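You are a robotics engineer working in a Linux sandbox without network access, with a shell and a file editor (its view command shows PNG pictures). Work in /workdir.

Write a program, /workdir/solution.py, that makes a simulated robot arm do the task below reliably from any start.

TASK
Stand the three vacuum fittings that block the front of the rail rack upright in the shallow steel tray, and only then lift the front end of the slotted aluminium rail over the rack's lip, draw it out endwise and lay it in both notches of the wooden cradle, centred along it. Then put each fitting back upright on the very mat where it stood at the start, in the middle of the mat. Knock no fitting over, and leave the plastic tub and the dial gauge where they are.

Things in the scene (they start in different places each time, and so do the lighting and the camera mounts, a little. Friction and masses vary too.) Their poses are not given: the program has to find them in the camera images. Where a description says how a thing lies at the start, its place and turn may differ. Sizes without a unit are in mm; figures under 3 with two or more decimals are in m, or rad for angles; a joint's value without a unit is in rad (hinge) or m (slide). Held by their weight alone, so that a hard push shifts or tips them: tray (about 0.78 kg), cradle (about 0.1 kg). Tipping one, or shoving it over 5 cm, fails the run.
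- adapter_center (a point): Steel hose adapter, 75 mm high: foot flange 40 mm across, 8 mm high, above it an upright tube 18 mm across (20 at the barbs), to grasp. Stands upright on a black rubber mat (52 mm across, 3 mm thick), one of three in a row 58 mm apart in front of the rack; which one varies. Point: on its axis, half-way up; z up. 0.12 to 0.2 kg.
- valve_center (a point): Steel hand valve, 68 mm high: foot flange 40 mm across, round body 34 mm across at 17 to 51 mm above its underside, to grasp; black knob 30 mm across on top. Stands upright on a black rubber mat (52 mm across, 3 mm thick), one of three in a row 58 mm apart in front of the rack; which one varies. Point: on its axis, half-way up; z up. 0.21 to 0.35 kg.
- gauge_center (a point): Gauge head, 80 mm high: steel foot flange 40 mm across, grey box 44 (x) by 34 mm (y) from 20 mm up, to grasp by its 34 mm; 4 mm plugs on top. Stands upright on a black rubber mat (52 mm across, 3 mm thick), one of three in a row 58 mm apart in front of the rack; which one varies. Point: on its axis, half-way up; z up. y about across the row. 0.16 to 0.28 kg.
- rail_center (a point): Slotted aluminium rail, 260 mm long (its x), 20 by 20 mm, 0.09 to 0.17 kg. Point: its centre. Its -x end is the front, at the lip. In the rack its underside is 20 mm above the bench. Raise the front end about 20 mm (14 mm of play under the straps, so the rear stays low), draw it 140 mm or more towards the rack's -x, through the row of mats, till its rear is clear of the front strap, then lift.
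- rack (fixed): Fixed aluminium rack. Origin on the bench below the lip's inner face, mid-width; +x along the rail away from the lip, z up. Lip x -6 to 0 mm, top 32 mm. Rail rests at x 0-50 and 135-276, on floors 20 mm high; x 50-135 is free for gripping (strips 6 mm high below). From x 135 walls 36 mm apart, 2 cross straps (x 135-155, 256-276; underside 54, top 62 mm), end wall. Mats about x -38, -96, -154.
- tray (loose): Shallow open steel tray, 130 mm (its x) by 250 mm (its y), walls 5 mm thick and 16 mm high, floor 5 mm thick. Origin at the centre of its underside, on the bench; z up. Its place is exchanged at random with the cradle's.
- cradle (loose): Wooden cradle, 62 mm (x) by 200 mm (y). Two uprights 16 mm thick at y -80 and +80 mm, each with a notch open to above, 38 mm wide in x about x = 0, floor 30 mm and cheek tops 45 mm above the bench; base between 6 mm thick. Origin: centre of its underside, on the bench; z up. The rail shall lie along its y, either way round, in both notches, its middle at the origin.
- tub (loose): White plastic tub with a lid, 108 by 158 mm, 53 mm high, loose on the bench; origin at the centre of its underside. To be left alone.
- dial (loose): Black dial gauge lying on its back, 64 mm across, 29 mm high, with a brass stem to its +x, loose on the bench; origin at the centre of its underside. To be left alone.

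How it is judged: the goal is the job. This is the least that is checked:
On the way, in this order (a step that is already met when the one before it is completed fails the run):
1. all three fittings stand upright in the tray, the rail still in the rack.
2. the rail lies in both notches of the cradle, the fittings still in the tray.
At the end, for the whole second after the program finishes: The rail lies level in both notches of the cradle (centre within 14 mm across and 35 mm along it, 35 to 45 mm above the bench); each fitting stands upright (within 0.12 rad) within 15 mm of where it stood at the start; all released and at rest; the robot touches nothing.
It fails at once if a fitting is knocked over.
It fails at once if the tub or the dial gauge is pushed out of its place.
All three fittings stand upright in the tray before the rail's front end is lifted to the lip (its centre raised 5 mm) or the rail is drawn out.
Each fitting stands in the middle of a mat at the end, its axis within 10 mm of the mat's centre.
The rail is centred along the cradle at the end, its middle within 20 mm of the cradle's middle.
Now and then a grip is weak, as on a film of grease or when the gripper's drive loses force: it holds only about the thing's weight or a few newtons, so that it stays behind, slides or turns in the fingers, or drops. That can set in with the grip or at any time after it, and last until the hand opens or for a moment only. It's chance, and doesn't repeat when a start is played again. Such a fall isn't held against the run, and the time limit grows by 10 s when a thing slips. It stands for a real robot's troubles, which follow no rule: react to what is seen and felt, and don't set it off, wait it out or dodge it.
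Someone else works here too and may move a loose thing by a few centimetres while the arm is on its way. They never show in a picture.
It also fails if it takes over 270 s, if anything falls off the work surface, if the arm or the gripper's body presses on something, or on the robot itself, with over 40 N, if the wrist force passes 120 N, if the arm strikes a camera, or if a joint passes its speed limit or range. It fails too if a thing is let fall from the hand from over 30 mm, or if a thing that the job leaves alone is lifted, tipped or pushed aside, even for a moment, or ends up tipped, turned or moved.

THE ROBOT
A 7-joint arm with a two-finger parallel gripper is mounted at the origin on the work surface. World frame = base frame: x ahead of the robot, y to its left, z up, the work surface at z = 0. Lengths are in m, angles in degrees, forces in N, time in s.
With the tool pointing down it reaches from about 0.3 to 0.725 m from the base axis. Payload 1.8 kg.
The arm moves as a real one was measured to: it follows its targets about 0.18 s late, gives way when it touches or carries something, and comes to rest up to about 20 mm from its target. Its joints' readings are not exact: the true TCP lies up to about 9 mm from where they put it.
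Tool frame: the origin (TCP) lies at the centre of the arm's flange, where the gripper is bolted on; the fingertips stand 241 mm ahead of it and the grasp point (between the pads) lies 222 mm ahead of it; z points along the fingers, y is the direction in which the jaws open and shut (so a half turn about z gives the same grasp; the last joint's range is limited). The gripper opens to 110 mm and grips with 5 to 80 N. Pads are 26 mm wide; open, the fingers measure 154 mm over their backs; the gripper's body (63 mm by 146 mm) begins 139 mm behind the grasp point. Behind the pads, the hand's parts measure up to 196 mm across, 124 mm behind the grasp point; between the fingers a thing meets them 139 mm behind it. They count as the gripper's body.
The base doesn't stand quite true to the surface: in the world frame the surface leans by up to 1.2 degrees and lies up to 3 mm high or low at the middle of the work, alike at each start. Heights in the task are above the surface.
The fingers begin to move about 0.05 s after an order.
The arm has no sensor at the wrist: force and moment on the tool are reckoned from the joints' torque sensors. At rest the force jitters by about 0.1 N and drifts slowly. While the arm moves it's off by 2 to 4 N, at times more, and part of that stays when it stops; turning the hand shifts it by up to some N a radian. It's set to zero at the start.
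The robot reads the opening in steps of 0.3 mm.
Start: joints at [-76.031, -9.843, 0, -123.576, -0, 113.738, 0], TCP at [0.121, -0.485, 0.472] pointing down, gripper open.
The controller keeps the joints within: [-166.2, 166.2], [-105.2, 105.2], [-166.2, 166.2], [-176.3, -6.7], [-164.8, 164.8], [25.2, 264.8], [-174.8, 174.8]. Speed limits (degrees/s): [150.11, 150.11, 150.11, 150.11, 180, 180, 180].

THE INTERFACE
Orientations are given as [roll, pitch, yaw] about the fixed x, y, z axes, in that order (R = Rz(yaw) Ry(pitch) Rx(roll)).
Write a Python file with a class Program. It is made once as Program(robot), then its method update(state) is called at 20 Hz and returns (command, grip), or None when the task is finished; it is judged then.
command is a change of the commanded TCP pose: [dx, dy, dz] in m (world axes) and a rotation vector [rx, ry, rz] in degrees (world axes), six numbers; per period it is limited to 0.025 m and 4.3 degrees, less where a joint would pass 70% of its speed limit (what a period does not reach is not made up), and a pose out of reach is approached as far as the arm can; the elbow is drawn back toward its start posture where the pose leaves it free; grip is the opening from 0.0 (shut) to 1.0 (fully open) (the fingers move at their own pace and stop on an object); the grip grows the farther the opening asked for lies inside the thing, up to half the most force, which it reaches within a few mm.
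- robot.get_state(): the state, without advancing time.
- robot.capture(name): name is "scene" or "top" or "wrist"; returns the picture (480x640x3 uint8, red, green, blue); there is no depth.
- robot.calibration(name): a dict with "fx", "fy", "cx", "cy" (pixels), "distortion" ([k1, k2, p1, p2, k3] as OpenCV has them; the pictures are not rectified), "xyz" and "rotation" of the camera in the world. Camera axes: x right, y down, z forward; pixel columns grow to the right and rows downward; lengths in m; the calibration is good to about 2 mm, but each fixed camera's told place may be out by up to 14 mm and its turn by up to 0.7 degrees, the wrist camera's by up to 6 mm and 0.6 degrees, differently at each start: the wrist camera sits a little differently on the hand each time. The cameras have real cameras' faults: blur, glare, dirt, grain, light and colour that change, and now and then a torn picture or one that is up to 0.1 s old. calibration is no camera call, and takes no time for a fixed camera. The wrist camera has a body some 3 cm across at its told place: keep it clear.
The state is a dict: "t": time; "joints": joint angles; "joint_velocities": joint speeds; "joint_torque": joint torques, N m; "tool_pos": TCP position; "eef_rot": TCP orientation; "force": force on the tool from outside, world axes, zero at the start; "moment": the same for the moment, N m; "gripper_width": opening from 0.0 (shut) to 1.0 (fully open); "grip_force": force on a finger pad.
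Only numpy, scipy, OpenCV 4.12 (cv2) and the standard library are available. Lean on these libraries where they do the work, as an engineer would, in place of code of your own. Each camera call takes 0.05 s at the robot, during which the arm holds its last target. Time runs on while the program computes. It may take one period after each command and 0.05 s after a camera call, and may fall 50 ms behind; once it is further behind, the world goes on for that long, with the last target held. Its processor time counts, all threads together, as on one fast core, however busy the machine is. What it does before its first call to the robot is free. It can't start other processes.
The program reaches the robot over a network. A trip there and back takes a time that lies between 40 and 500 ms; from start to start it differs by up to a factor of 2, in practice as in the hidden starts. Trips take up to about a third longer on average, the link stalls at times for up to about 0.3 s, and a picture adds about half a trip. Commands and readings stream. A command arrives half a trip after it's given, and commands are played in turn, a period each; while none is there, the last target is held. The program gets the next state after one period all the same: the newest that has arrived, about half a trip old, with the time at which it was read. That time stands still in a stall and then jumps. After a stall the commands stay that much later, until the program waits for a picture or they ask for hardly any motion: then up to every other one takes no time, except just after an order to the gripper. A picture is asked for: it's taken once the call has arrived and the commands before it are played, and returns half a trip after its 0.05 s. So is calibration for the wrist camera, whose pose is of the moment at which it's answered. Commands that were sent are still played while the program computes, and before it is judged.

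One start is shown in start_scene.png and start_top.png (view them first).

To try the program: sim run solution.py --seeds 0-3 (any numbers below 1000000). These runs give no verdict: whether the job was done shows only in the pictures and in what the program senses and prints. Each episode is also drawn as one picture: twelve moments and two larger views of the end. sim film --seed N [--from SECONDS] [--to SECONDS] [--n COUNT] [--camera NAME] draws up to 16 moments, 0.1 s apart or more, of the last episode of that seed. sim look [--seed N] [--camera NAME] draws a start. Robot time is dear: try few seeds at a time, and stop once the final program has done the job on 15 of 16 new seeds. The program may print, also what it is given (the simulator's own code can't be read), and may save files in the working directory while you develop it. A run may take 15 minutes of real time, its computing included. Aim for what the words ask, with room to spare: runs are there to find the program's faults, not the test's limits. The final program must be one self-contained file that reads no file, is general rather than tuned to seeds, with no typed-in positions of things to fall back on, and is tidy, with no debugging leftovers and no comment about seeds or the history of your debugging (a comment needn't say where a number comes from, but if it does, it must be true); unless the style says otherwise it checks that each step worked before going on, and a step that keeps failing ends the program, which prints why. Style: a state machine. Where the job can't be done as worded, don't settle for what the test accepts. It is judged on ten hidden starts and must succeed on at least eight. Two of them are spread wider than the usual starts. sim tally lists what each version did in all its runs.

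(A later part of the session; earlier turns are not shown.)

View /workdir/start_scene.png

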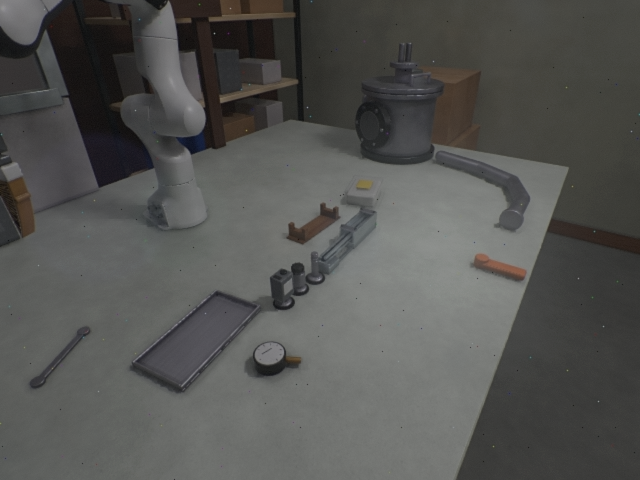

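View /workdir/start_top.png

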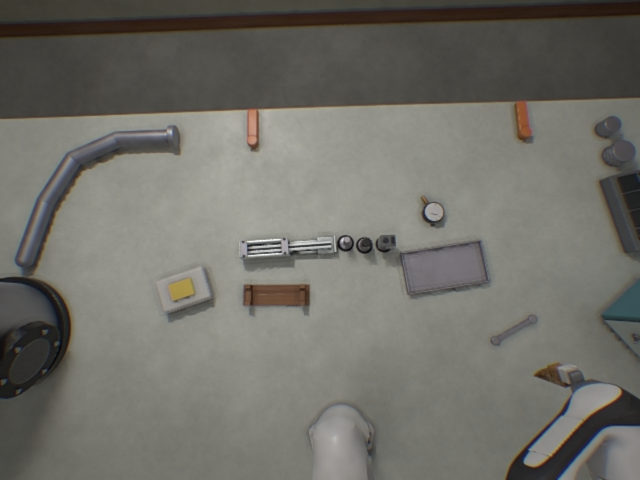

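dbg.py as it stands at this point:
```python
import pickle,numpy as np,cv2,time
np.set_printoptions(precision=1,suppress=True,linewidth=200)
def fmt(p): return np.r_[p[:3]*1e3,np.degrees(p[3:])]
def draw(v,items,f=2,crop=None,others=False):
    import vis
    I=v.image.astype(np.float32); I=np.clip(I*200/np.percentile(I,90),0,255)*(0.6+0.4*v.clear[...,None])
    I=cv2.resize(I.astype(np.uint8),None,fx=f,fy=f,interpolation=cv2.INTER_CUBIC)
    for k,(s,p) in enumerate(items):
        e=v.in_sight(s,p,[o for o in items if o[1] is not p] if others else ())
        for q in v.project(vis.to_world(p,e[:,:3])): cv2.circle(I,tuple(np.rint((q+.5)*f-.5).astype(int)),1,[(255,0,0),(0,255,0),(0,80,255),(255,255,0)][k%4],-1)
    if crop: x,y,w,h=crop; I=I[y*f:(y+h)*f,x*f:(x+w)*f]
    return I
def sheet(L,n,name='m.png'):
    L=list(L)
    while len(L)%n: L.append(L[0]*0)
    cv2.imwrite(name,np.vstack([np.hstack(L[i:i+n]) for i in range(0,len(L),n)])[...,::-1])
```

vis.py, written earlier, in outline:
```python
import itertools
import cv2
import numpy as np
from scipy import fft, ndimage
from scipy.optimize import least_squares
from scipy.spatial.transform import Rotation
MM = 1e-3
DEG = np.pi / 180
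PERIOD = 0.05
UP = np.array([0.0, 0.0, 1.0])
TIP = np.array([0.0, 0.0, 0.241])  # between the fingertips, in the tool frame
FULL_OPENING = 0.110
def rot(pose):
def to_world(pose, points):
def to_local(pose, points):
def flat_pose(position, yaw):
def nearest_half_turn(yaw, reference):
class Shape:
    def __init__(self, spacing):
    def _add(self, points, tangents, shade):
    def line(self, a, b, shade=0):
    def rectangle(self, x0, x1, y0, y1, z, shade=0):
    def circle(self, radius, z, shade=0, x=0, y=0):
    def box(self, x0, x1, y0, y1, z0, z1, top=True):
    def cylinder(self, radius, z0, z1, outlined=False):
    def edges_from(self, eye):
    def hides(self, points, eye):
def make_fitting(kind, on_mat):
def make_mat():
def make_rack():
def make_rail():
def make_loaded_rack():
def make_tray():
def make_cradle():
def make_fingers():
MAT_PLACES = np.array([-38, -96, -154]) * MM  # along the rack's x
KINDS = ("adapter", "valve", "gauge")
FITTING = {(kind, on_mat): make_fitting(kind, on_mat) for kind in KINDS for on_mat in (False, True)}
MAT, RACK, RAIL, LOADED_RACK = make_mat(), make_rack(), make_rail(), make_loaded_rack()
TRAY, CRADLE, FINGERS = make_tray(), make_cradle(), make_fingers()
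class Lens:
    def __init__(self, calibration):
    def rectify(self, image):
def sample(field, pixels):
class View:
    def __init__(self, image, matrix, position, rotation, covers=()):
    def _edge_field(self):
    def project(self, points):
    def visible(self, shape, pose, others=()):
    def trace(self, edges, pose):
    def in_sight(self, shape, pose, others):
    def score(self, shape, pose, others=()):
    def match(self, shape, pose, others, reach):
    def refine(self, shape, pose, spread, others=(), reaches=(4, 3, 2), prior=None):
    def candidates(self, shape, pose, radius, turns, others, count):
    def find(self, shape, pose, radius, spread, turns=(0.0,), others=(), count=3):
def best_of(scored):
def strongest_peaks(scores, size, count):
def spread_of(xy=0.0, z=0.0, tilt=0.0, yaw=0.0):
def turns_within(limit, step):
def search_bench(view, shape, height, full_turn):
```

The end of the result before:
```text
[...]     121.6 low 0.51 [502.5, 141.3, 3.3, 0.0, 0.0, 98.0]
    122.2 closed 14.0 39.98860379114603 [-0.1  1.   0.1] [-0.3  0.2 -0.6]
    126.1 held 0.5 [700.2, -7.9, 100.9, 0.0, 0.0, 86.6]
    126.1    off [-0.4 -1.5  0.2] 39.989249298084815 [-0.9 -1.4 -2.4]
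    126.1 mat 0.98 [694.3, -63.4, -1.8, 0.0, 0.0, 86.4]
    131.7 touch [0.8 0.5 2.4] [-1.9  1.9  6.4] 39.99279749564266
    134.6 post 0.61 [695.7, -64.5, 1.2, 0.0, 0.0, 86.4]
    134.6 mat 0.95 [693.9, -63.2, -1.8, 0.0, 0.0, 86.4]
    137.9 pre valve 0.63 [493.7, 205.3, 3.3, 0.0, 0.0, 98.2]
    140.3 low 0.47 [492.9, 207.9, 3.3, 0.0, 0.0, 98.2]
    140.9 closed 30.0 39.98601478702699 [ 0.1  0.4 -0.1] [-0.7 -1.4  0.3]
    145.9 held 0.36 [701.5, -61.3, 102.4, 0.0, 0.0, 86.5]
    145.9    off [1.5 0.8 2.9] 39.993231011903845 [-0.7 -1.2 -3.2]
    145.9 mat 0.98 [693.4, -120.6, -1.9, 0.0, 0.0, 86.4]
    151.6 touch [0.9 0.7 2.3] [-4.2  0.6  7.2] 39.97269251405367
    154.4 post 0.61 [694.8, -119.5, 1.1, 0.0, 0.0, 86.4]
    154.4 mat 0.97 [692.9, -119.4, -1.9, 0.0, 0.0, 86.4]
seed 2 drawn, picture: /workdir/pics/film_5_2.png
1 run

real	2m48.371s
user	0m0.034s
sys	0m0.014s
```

```bash
cd /workdir; cat >> dbg.py <<'E'
def load(n):
    log,pics,views,fits=[],[],[],[]
    with open(f'd/r{n}.pk','rb') as f:
        while True:
            try: a,b,c,d,cal=pickle.load(f)
            except Exception: break
            log+=a;pics+=b;views+=c;fits+=d
    return log,pics,views,fits,cal
E
cat > show.py <<'E'
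import sys,vis; from dbg import *
n=sys.argv[1];t0,t1=float(sys.argv[2]),float(sys.argv[3])
log,pics,views,fits,cal=load(n);O=[]
for i,w in enumerate(views):
    if t0<=w[5]<=t1:
        v=vis.View(*w[:5])
        it=[((vis.LYING[k[1]] if k[0]=='LYING' else vis.FITTING[k]) if isinstance(k,tuple) else getattr(vis,k),p) for j,k,s,p,g in fits if j==i and s>.3 and k]
        I=np.ascontiguousarray(draw(v,it,2,(170,0,240,440)));I=cv2.resize(I,None,fx=2/3,fy=2/3,interpolation=cv2.INTER_AREA)
        cv2.putText(I,f'{i} t={w[5]:.1f}',(5,20),0,.6,(255,255,0),2);O.append(I)
sheet(O[:18],6)
E
cat > tr.py <<'E'
import sys; from dbg import *; from vis import *
log=load(sys.argv[1])[0];t0,t1=float(sys.argv[2]),float(sys.argv[3])
for st,aim,R,trim,op,q,sl,*_ in log[::int(sys.argv[4])]:
    if t0<=st['t']<=t1:
        Rt=rot(np.r_[0,0,0,st['eef_rot']*DEG]);tip=st['tool_pos']+Rt@TIP
        print(f"{st['t']:.2f}",'aim',aim*1e3,'err',(tip-aim)*1e3,Rotation.from_matrix(Rt@R.T).as_rotvec(degrees=True),'trim',trim[:3]*1e3,'F',st['force'],f"w {st['gripper_width']*110:.1f} g {st['grip_force']:.1f} op {op*1e3:.0f}")
E
python3 show.py 6158 50 113; python3 tr.py 6158 72 88 3
```

View /workdir/m.png

View /workdir/pics/film_5_2.png

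```text
72.06 aim [700.3 145.6 103.3] err [1.5 3.  2.9] [ 0.3 -0.1 -0. ] trim [0.  3.9 4.1] F [-0.7 -0.5  0.2] w 109.9 g 0.0 op 50
72.17 aim [699.9 146.1 101.1] err [1.9 2.5 5.1] [ 0.3 -0.1  0.1] trim [0.  3.9 4.1] F [-0.7 -0.4  0.7] w 109.9 g 0.0 op 50
72.34 aim [699.9 146.1  91.3] err [ 1.9  2.5 14.9] [ 0.3 -0.1  0.1] trim [0.  3.9 4.1] F [-0.5 -0.2  0.8] w 109.9 g 0.0 op 50
72.49 aim [699.9 146.1  75.8] err [ 1.9  2.5 30.5] [ 0.3 -0.1  0.1] trim [0.  3.9 4.1] F [-0.4 -0.1  0.5] w 101.1 g 0.0 op 50
72.66 aim [699.9 146.1  57.9] err [ 1.8  2.5 48.2] [ 0.3 -0.1 -0. ] trim [0.  3.9 4.1] F [ 0.1 -0.1  1.1] w 53.6 g 0.0 op 50
72.79 aim [699.9 146.1  41.7] err [ 1.5  2.7 63.1] [ 0.3 -0.1 -0.1] trim [0.  3.9 4.1] F [-1.3 -0.7  1.7] w 50.2 g 0.0 op 50
72.95 aim [699.9 146.1  30.6] err [ 1.1  2.8 67.4] [ 0.4 -0.2 -0.1] trim [0.  3.9 4.1] F [-0.2 -0.4  1.5] w 49.9 g 0.0 op 50
73.10 aim [699.9 146.1  27. ] err [ 0.8  2.7 57. ] [ 0.4 -0.2 -0.2] trim [0.  3.9 4.1] F [-0.  -1.9  0.1] w 49.9 g 0.0 op 50
73.24 aim [699.9 146.1  27. ] err [ 0.4  2.6 39.2] [ 0.4 -0.1 -0.2] trim [0.  3.9 4.1] F [-0.7 -0.8 -0.2] w 49.9 g 0.0 op 50
73.41 aim [699.9 146.1  27. ] err [-0.1  2.5 18.7] [ 0.3 -0.  -0.2] trim [0.  3.9 4.1] F [ 0.1 -2.1 -0.4] w 49.9 g 0.0 op 50
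73.55 aim [699.9 146.1  27. ] err [-0.3  2.4  6.1] [ 0.3  0.  -0.2] trim [0.  3.9 4.1] F [-1.4 -1.1 -0.4] w 49.9 g 0.0 op 50
73.70 aim [699.9 146.1  27. ] err [-0.3  2.4  0.5] [ 0.3  0.1 -0.2] trim [0.  3.9 4.1] F [-0.7  0.5 -1.4] w 49.9 g 0.0 op 50
73.85 aim [699.9 146.1  27. ] err [0.1 2.5 0.4] [ 0.3  0.  -0.2] trim [0.  3.9 4.1] F [-0.2 -0.2 -0.1] w 49.9 g 0.0 op 0
74.58 aim [699.9 146.1  27. ] err [0.2 2.5 0.4] [ 0.3 -0.  -0.2] trim [0.  3.9 4.1] F [-0.3  0.1  1.1] w 49.9 g 0.0 op 0
74.72 aim [699.9 146.1  27. ] err [0.3 2.5 0.4] [ 0.3 -0.  -0.2] trim [0.  3.9 4.1] F [-0.3  0.3  1.2] w 49.9 g 0.0 op 0
74.88 aim [699.9 146.1  27. ] err [0.2 2.5 0.4] [ 0.3 -0.  -0.2] trim [0.  3.9 4.1] F [-0.2  0.5  0.9] w 43.4 g 0.0 op 0
75.06 aim [699.9 146.1  27. ] err [0.4 2.6 0.5] [ 0.3 -0.1 -0.2] trim [0.  3.9 4.1] F [-0.6 -0.3  0.5] w 17.8 g 39.9 op 0
75.19 aim [699.9 146.1  27.7] err [ 0.3  2.6 -0.3] [ 0.6 -0.1 -0.2] trim [0.  3.9 4.1] F [-0.7  0.   1.3] w 17.8 g 39.9 op 0
75.36 aim [700.1 146.1  29.8] err [ 0.1  2.5 -2.4] [ 1.3 -0.1 -0.3] trim [0.  3.9 4.1] F [-0.7  0.2  1.5] w 17.8 g 39.9 op 0
75.52 aim [700.4 146.2  32.6] err [-0.1  2.5 -5.2] [ 2.3 -0.2 -0.4] trim [0.  3.9 4.1] F [-0.9 -0.1  1.3] w 17.8 g 39.9 op 0
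75.66 aim [700.6 146.2  35.5] err [-0.3  2.6 -8. ] [ 3.2 -0.2 -0.6] trim [0.  3.9 4.1] F [-0.9 -0.5  0.2] w 17.8 g 39.9 op 0
75.82 aim [700.8 146.2  37.6] err [-0.6  3.2 -8.3] [ 3.7 -0.2 -0.5] trim [0.  3.9 4.1] F [-0.4 -2.8 -0.8] w 17.8 g 39.9 op 0
75.94 aim [700.9 146.2  38.4] err [-0.6  3.8 -6.1] [ 3.4 -0.2 -0.4] trim [0.  3.9 4.1] F [ 0.5 -2.7 -0.6] w 17.8 g 39.9 op 0
76.08 aim [700.9 146.2  38.4] err [-0.7  4.5 -2.5] [ 2.5 -0.1 -0.3] trim [0.  3.9 4.1] F [ 0.3 -1.5 -1.5] w 17.8 g 39.9 op 0
76.27 aim [700.9 146.2  38.4] err [-0.9  5.3  1.6] [ 1.4 -0.  -0.1] trim [0.  3.9 4.1] F [-0.5 -1.2 -1.7] w 17.8 g 39.9 op 0
76.42 aim [700.9 146.2  38.4] err [-0.7  5.8  3.7] [ 0.8 -0.  -0. ] trim [0.  3.9 4.1] F [-0.4 -0.5 -1.3] w 17.8 g 39.9 op 0
76.56 aim [700.9 146.2  38.4] err [-0.4  6.2  4.2] [ 0.6 -0.  -0. ] trim [0.  3.9 4.1] F [-0.2 -0.8 -2.4] w 17.8 g 39.9 op 0
76.72 aim [700.9 146.2  38.4] err [-0.2  5.6  3.8] [ 0.6 -0.  -0.1] trim [0.1 2.4 3.1] F [-0.5 -1.  -2.2] w 17.8 g 39.9 op 0
76.86 aim [700.9 146.2  38.4] err [-0.1  5.4  3.5] [ 0.6 -0.  -0.1] trim [ 0.2 -0.6  1.1] F [-0.7 -0.4 -2.4] w 17.8 g 39.9 op 0
76.97 aim [700.9 146.2  38.4] err [-0.1  5.4  3.5] [ 0.6 -0.  -0.1] trim [ 0.2 -0.6  1.1] F [-0.7 -0.6 -2.2] w 17.8 g 39.9 op 0
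77.15 aim [700.9 146.2  38.4] err [-0.   5.4  3.6] [ 0.6 -0.  -0.1] trim [ 0.2 -0.6  1.1] F [-0.9 -0.8 -2.4] w 17.8 g 39.9 op 0
77.32 aim [700.9 146.2  38.4] err [0.2 3.3 2.8] [ 0.5  0.  -0.1] trim [ 0.2 -0.6  1.1] F [ 0.1 -1.4 -0.7] w 17.8 g 39.9 op 0
77.44 aim [700.9 146.2  38.4] err [0.6 0.4 1.3] [ 0.3  0.  -0.3] trim [ 0.2 -0.6  1.1] F [ 0.5  0.1 -1.2] w 17.8 g 39.9 op 0
77.61 aim [700.9 146.2  38.4] err [ 0.6 -0.3  0.2] [ 0.2  0.  -0.3] trim [ 0.2 -0.6  1.1] F [ 0.7 -0.9 -0.6] w 17.8 g 39.9 op 0
78.34 aim [700.8 145.5  38.5] err [0.7 0.5 0.1] [ 0.2  0.  -0.3] trim [ 0.2 -0.6  1.1] F [ 0.5 -0.9 -0.9] w 19.1 g 10.2 op 0
78.49 aim [700.7 143.4  38.7] err [ 0.9  2.6 -0.1] [ 0.2  0.  -0.3] trim [ 0.2 -0.6  1.1] F [ 0.8 -1.  -0.8] w 19.1 g 10.2 op 0
78.65 aim [700.5 139.8  39. ] err [ 1.1  6.1 -0.4] [ 0.2  0.  -0.3] trim [ 0.2 -0.6  1.1] F [ 0.6 -1.1 -1. ] w 19.1 g 10.2 op 0
78.81 aim [700.2 135.   39.4] err [ 1.4 11.  -0.8] [ 0.2  0.  -0.3] trim [ 0.2 -0.6  1.1] F [ 0.6 -0.6 -0.9] w 19.1 g 10.2 op 0
78.92 aim [699.9 128.9  39.9] err [ 1.9 17.1 -1.4] [ 0.2 -0.  -0.3] trim [ 0.2 -0.6  1.1] F [ 1.1 -0.8 -0.8] w 19.1 g 10.2 op 0
79.11 aim [699.4 121.7  40.6] err [ 2.5 24.1 -2.3] [ 0.2 -0.  -0. ] trim [ 0.2 -0.6  1.1] F [-0.1 -0.6 -0.7] w 19.1 g 10.2 op 0
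79.24 aim [699.  113.5  41.3] err [ 3.2 30.1 -3.2] [ 0.2 -0.1  0.1] trim [ 0.2 -0.6  1.1] F [ 0.2  0.4 -1.3] w 18.4 g 10.2 op 0
79.38 aim [698.5 104.5  42. ] err [ 4.  34.6 -3.5] [ 0.1 -0.1  0.1] trim [ 0.2 -0.6  1.1] F [-0.7 -0.5 -0.8] w 18.1 g 10.2 op 0
79.56 aim [697.9  94.9  42.9] err [ 4.2 38.3 -2.8] [ 0.1 -0.1  0.1] trim [ 0.2 -0.6  1.1] F [-1.4  0.7 -0.5] w 17.8 g 10.2 op 0
79.69 aim [697.3  84.8  43.7] err [ 4.5 42.5 -2.4] [ 0.1 -0.1  0.1] trim [ 0.2 -0.6  1.1] F [ 0.8  0.6 -1.4] w 17.8 g 10.2 op 0
79.86 aim [696.7  74.4  44.6] err [ 4.8 43.3 -2.2] [ 0.1 -0.1  0. ] trim [ 0.2 -0.6  1.1] F [-1.1 -1.5 -0. ] w 17.4 g 10.2 op 0
80.01 aim [696.1  64.   45.5] err [ 4.9 44.2 -2.4] [ 0.1 -0.1  0. ] trim [ 0.2 -0.6  1.1] F [-0.1  1.  -0.4] w 17.1 g 10.2 op 0
80.15 aim [695.5  53.7  46.4] err [ 5.  45.3 -2.5] [ 0.1 -0.1  0. ] trim [ 0.2 -0.6  1.1] F [-1.6  0.3 -0.3] w 16.7 g 10.2 op 0
80.28 aim [695.   43.7  47.3] err [ 5.1 46.9 -2.7] [ 0.1 -0.1  0. ] trim [ 0.2 -0.6  1.1] F [ 0.7 -1.2 -0.5] w 16.4 g 10.2 op 0
80.46 aim [694.4  34.2  48.1] err [ 4.9 43.8 -2.4] [ 0.1 -0.1  0. ] trim [ 0.2 -0.6  1.1] F [0.6 0.4 0.7] w 15.4 g 10.2 op 0
80.61 aim [693.9  25.4  48.8] err [ 7.2 41.2 -0.1] [ 0.1 -0.4 -0. ] trim [ 0.2 -0.6  1.1] F [0.7 0.9 0.4] w 1.7 g 0.0 op 0
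80.76 aim [693.5  17.5  49.5] err [ 6.3 36.5 -0.1] [ 0.  -0.3 -0.1] trim [ 0.2 -0.6  1.1] F [ 1.5  0.1 -0.5] w 0.3 g 0.0 op 0
80.84 aim [693.1  10.6  50.1] err [ 5.9 37.3 -1. ] [ 0.  -0.2 -0.1] trim [ 0.2 -0.6  1.1] F [-0.8 -0.7 -0.1] w 0.3 g 0.0 op 0
81.05 aim [692.7   4.9  50.6] err [ 5.2 30.7 -1.5] [-0.  -0.2 -0.1] trim [ 0.2 -0.6  1.1] F [-1.  -0.5 -0.3] w 0.3 g 0.0 op 0
81.18 aim [692.5   0.3  51. ] err [ 5.  27.9 -1.2] [-0.  -0.2 -0.1] trim [ 0.2 -0.6  1.1] F [ 0.1 -2.2 -1.4] w 0.3 g 0.0 op 0
81.36 aim [692.3  -2.8  51.3] err [ 4.6 21.5 -0.3] [-0.1 -0.2 -0.1] trim [ 0.2 -0.6  1.1] F [-0.8 -0.8 -0.6] w 0.3 g 0.0 op 0
81.44 aim [692.2  -4.6  51.4] err [ 4.4 19.1 -0. ] [-0.1 -0.2 -0.1] trim [ 0.2 -0.6  1.1] F [ 0.  -0.5 -1. ] w 0.3 g 0.0 op 0
81.63 aim [692.2  -5.   51.4] err [ 3.8 11.4  0.7] [-0.1 -0.2 -0.1] trim [ 0.2 -0.6  1.1] F [ 1.5 -0.9 -0.6] w 0.3 g 0.0 op 0
81.80 aim [692.2  -5.   51.4] err [3.4 6.3 1.1] [-0.1 -0.2 -0. ] trim [ 0.2 -0.6  1.1] F [ 0.7 -2.1 -0.6] w 0.3 g 0.0 op 0
81.94 aim [692.2  -5.   51.4] err [3.2 3.4 1.4] [-0.1 -0.2 -0. ] trim [ 0.2 -0.6  1.1] F [-0.2 -1.4 -0.8] w 0.3 g 0.0 op 0
82.09 aim [692.2  -5.   51.4] err [3.  1.8 1.5] [-0.1 -0.2  0. ] trim [ 0.2 -0.6  1.1] F [-0.2 -1.4 -1.7] w 0.3 g 0.0 op 0
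82.26 aim [692.2  -5.   51.4] err [2.9 1.6 1.6] [-0.  -0.2  0. ] trim [ 0.2 -0.6  1.1] F [-0.5 -1.  -1.8] w 0.3 g 0.0 op 0
83.00 aim [692.2  -5.   54.8] err [ 2.8  1.5 -1.8] [-0.3 -0.2  0.1] trim [ 0.2 -0.6  1.1] F [-0.8 -1.6 -2. ] w 0.3 g 0.0 op 0
83.16 aim [692.2  -5.   69.9] err [  2.8   1.5 -16.9] [-1.6 -0.1  0.2] trim [ 0.2 -0.6  1.1] F [-1.  -1.4 -2.1] w 0.3 g 0.0 op 0
83.29 aim [692.2  -5.   88.1] err [  2.8   1.5 -35.1] [-3.1 -0.   0.4] trim [ 0.2 -0.6  1.1] F [-0.9 -1.2 -2.1] w 0.3 g 0.0 op 0
83.44 aim [692.2  -5.   98. ] err [  2.8   1.5 -45. ] [-3.9  0.   0.6] trim [ 0.2 -0.6  1.1] F [-1.1 -1.2 -2.4] w 0.3 g 0.0 op 0
83.60 aim [690.5  -7.1  98.4] err [  4.4   2.7 -42.3] [-3.9  0.   0.5] trim [ 0.2 -0.6  1.1] F [-2.  -0.3 -2.9] w 0.3 g 0.0 op 0
83.74 aim [681.6 -18.   98.7] err [ 13.4  12.1 -30.8] [-3.   0.1  0.1] trim [ 0.2 -0.6  1.1] F [-1.  -1.2 -1.3] w 0.3 g 0.0 op 0
83.90 aim [665.7 -37.7  99.3] err [ 30.3  29.5 -10.7] [-1.7 -0.1 -0.5] trim [ 0.2 -0.6  1.1] F [ 0.3 -1.2 -0.1] w 0.3 g 0.0 op 0
84.05 aim [643.5 -65.1 100. ] err [52.7 55.   2.6] [-0.9 -0.4 -1.1] trim [ 0.2 -0.6  1.1] F [-1.2 -1.1  1. ] w 0.3 g 0.0 op 0
84.19 aim [616.3 -98.8 101. ] err [79.2 87.1  4. ] [-0.8 -0.5 -1.6] trim [ 0.2 -0.6  1.1] F [-0.  -1.5  0.2] w 0.3 g 0.0 op 0
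84.34 aim [ 585.5 -136.8  102.1] err [104.8 120.3  -0.8] [-0.8 -0.3 -2.1] trim [ 0.2 -0.6  1.1] F [1.3 0.4 0.5] w 0.3 g 0.0 op 0
84.47 aim [ 552.8 -177.1  103.2] err [131.1 151.3  -4.5] [-0.8 -0.3 -2.6] trim [ 0.2 -0.6  1.1] F [ 2.1  0.6 -0. ] w 0.3 g 0.0 op 0
84.64 aim [ 520.  -217.7  104.4] err [147.9 167.7  -5.9] [-0.7 -0.3 -2.8] trim [ 0.2 -0.6  1.1] F [ 0.5  0.2 -2.8] w 0.3 g 0.0 op 0
84.79 aim [ 488.9 -256.2  105.5] err [156.6 173.7  -5.2] [-0.7 -0.2 -3. ] trim [ 0.2 -0.6  1.1] F [ 1.3 -0.2 -1.1] w 0.3 g 0.0 op 0
84.96 aim [ 461.  -290.5  106.5] err [151.8 165.1  -3.8] [-0.7 -0.1 -3. ] trim [ 0.2 -0.6  1.1] F [-0.3 -1.4 -2. ] w 0.3 g 0.0 op 0
85.11 aim [ 438.1 -318.9  107.3] err [140.9 152.2  -2.8] [-0.8 -0.  -2.8] trim [ 0.2 -0.6  1.1] F [ 0.8 -1.  -0.3] w 0.3 g 0.0 op 0
85.26 aim [ 421.2 -339.8  107.9] err [122.2 131.6  -1.8] [-0.8  0.1 -2.6] trim [ 0.2 -0.6  1.1] F [ 0.2 -0.3  0. ] w 0.3 g 0.0 op 0
85.38 aim [ 411.2 -352.1  108.2] err [104.6 112.7  -0.9] [-0.7  0.1 -2.3] trim [ 0.2 -0.6  1.1] F [ 1.3 -2.2 -1.4] w 0.3 g 0.0 op 0
85.56 aim [ 408.7 -355.2  108.3] err [67.5 71.7  0.8] [-0.7  0.1 -1.6] trim [ 0.2 -0.6  1.1] F [ 0.2 -0.9  0.8] w 0.3 g 0.0 op 0
85.70 aim [ 408.7 -355.2  108.3] err [41.6 43.1  1.9] [-0.6  0.  -1.1] trim [ 0.2 -0.6  1.1] F [ 0.5  0.3 -0.8] w 0.3 g 0.0 op 0
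85.86 aim [ 408.7 -355.2  108.3] err [19.  18.5  2.9] [-0.6  0.  -0.6] trim [ 0.2 -0.6  1.1] F [-1.4 -3.1 -0.3] w 0.3 g 0.0 op 0
86.00 aim [ 408.7 -355.2  108.3] err [6.3 3.4 3.5] [-0.6  0.  -0.3] trim [ 0.2 -0.6  1.1] F [-1.3 -2.6  1.1] w 0.3 g 0.0 op 0
86.16 aim [ 408.7 -355.2  108.3] err [ 0.1 -3.8  3.5] [-0.6  0.  -0.1] trim [ 0.2 -0.6  1.1] F [-0.3 -1.1  0.2] w 0.3 g 0.0 op 0
86.29 aim [ 408.6 -356.   108.3] err [ 0.2 -3.   3.5] [-0.6  0.  -0. ] trim [ 0.2 -0.6  1.1] F [ 0.7  0.3 -0.4] w 0.3 g 0.0 op 0
87.15 aim [ 406.8 -368.1  108.3] err [ 3.7 11.1  3.2] [-0.5 -0.   0.2] trim [ 0.2 -0.6  1.1] F [ 0.3 -1.1 -0.4] w 0.3 g 0.0 op 0
87.33 aim [ 403.4 -390.2  108.3] err [ 7.1 33.3  3.2] [-0.5 -0.   0.3] trim [ 0.2 -0.6  1.1] F [ 0.6 -1.2 -0.7] w 0.3 g 0.0 op 0
87.43 aim [ 399.8 -414.2  108.3] err [10.8 57.3  3.2] [-0.5 -0.   0.4] trim [ 0.2 -0.6  1.1] F [ 0.6 -1.1 -0.6] w 0.3 g 0.0 op 0
87.62 aim [ 397.2 -431.1  108.2] err [13.  72.9  3.7] [-0.5 -0.1  0.3] trim [ 0.2 -0.6  1.1] F [ 0.4 -1.1 -1.2] w 0.3 g 0.0 op 0
87.76 aim [ 396.6 -435.2   99.5] err [11.4 68.5 13.6] [-0.6 -0.1  0.3] trim [ 0.2 -0.6  1.1] F [ 1.5  0.8 -0.9] w 0.3 g 0.0 op 0
87.90 aim [ 396.6 -435.2   86. ] err [ 6.7 49.5 28.3] [-0.7 -0.2  0.2] trim [ 0.2 -0.6  1.1] F [-0.1  0.4 -0.4] w 0.3 g 0.0 op 0
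```

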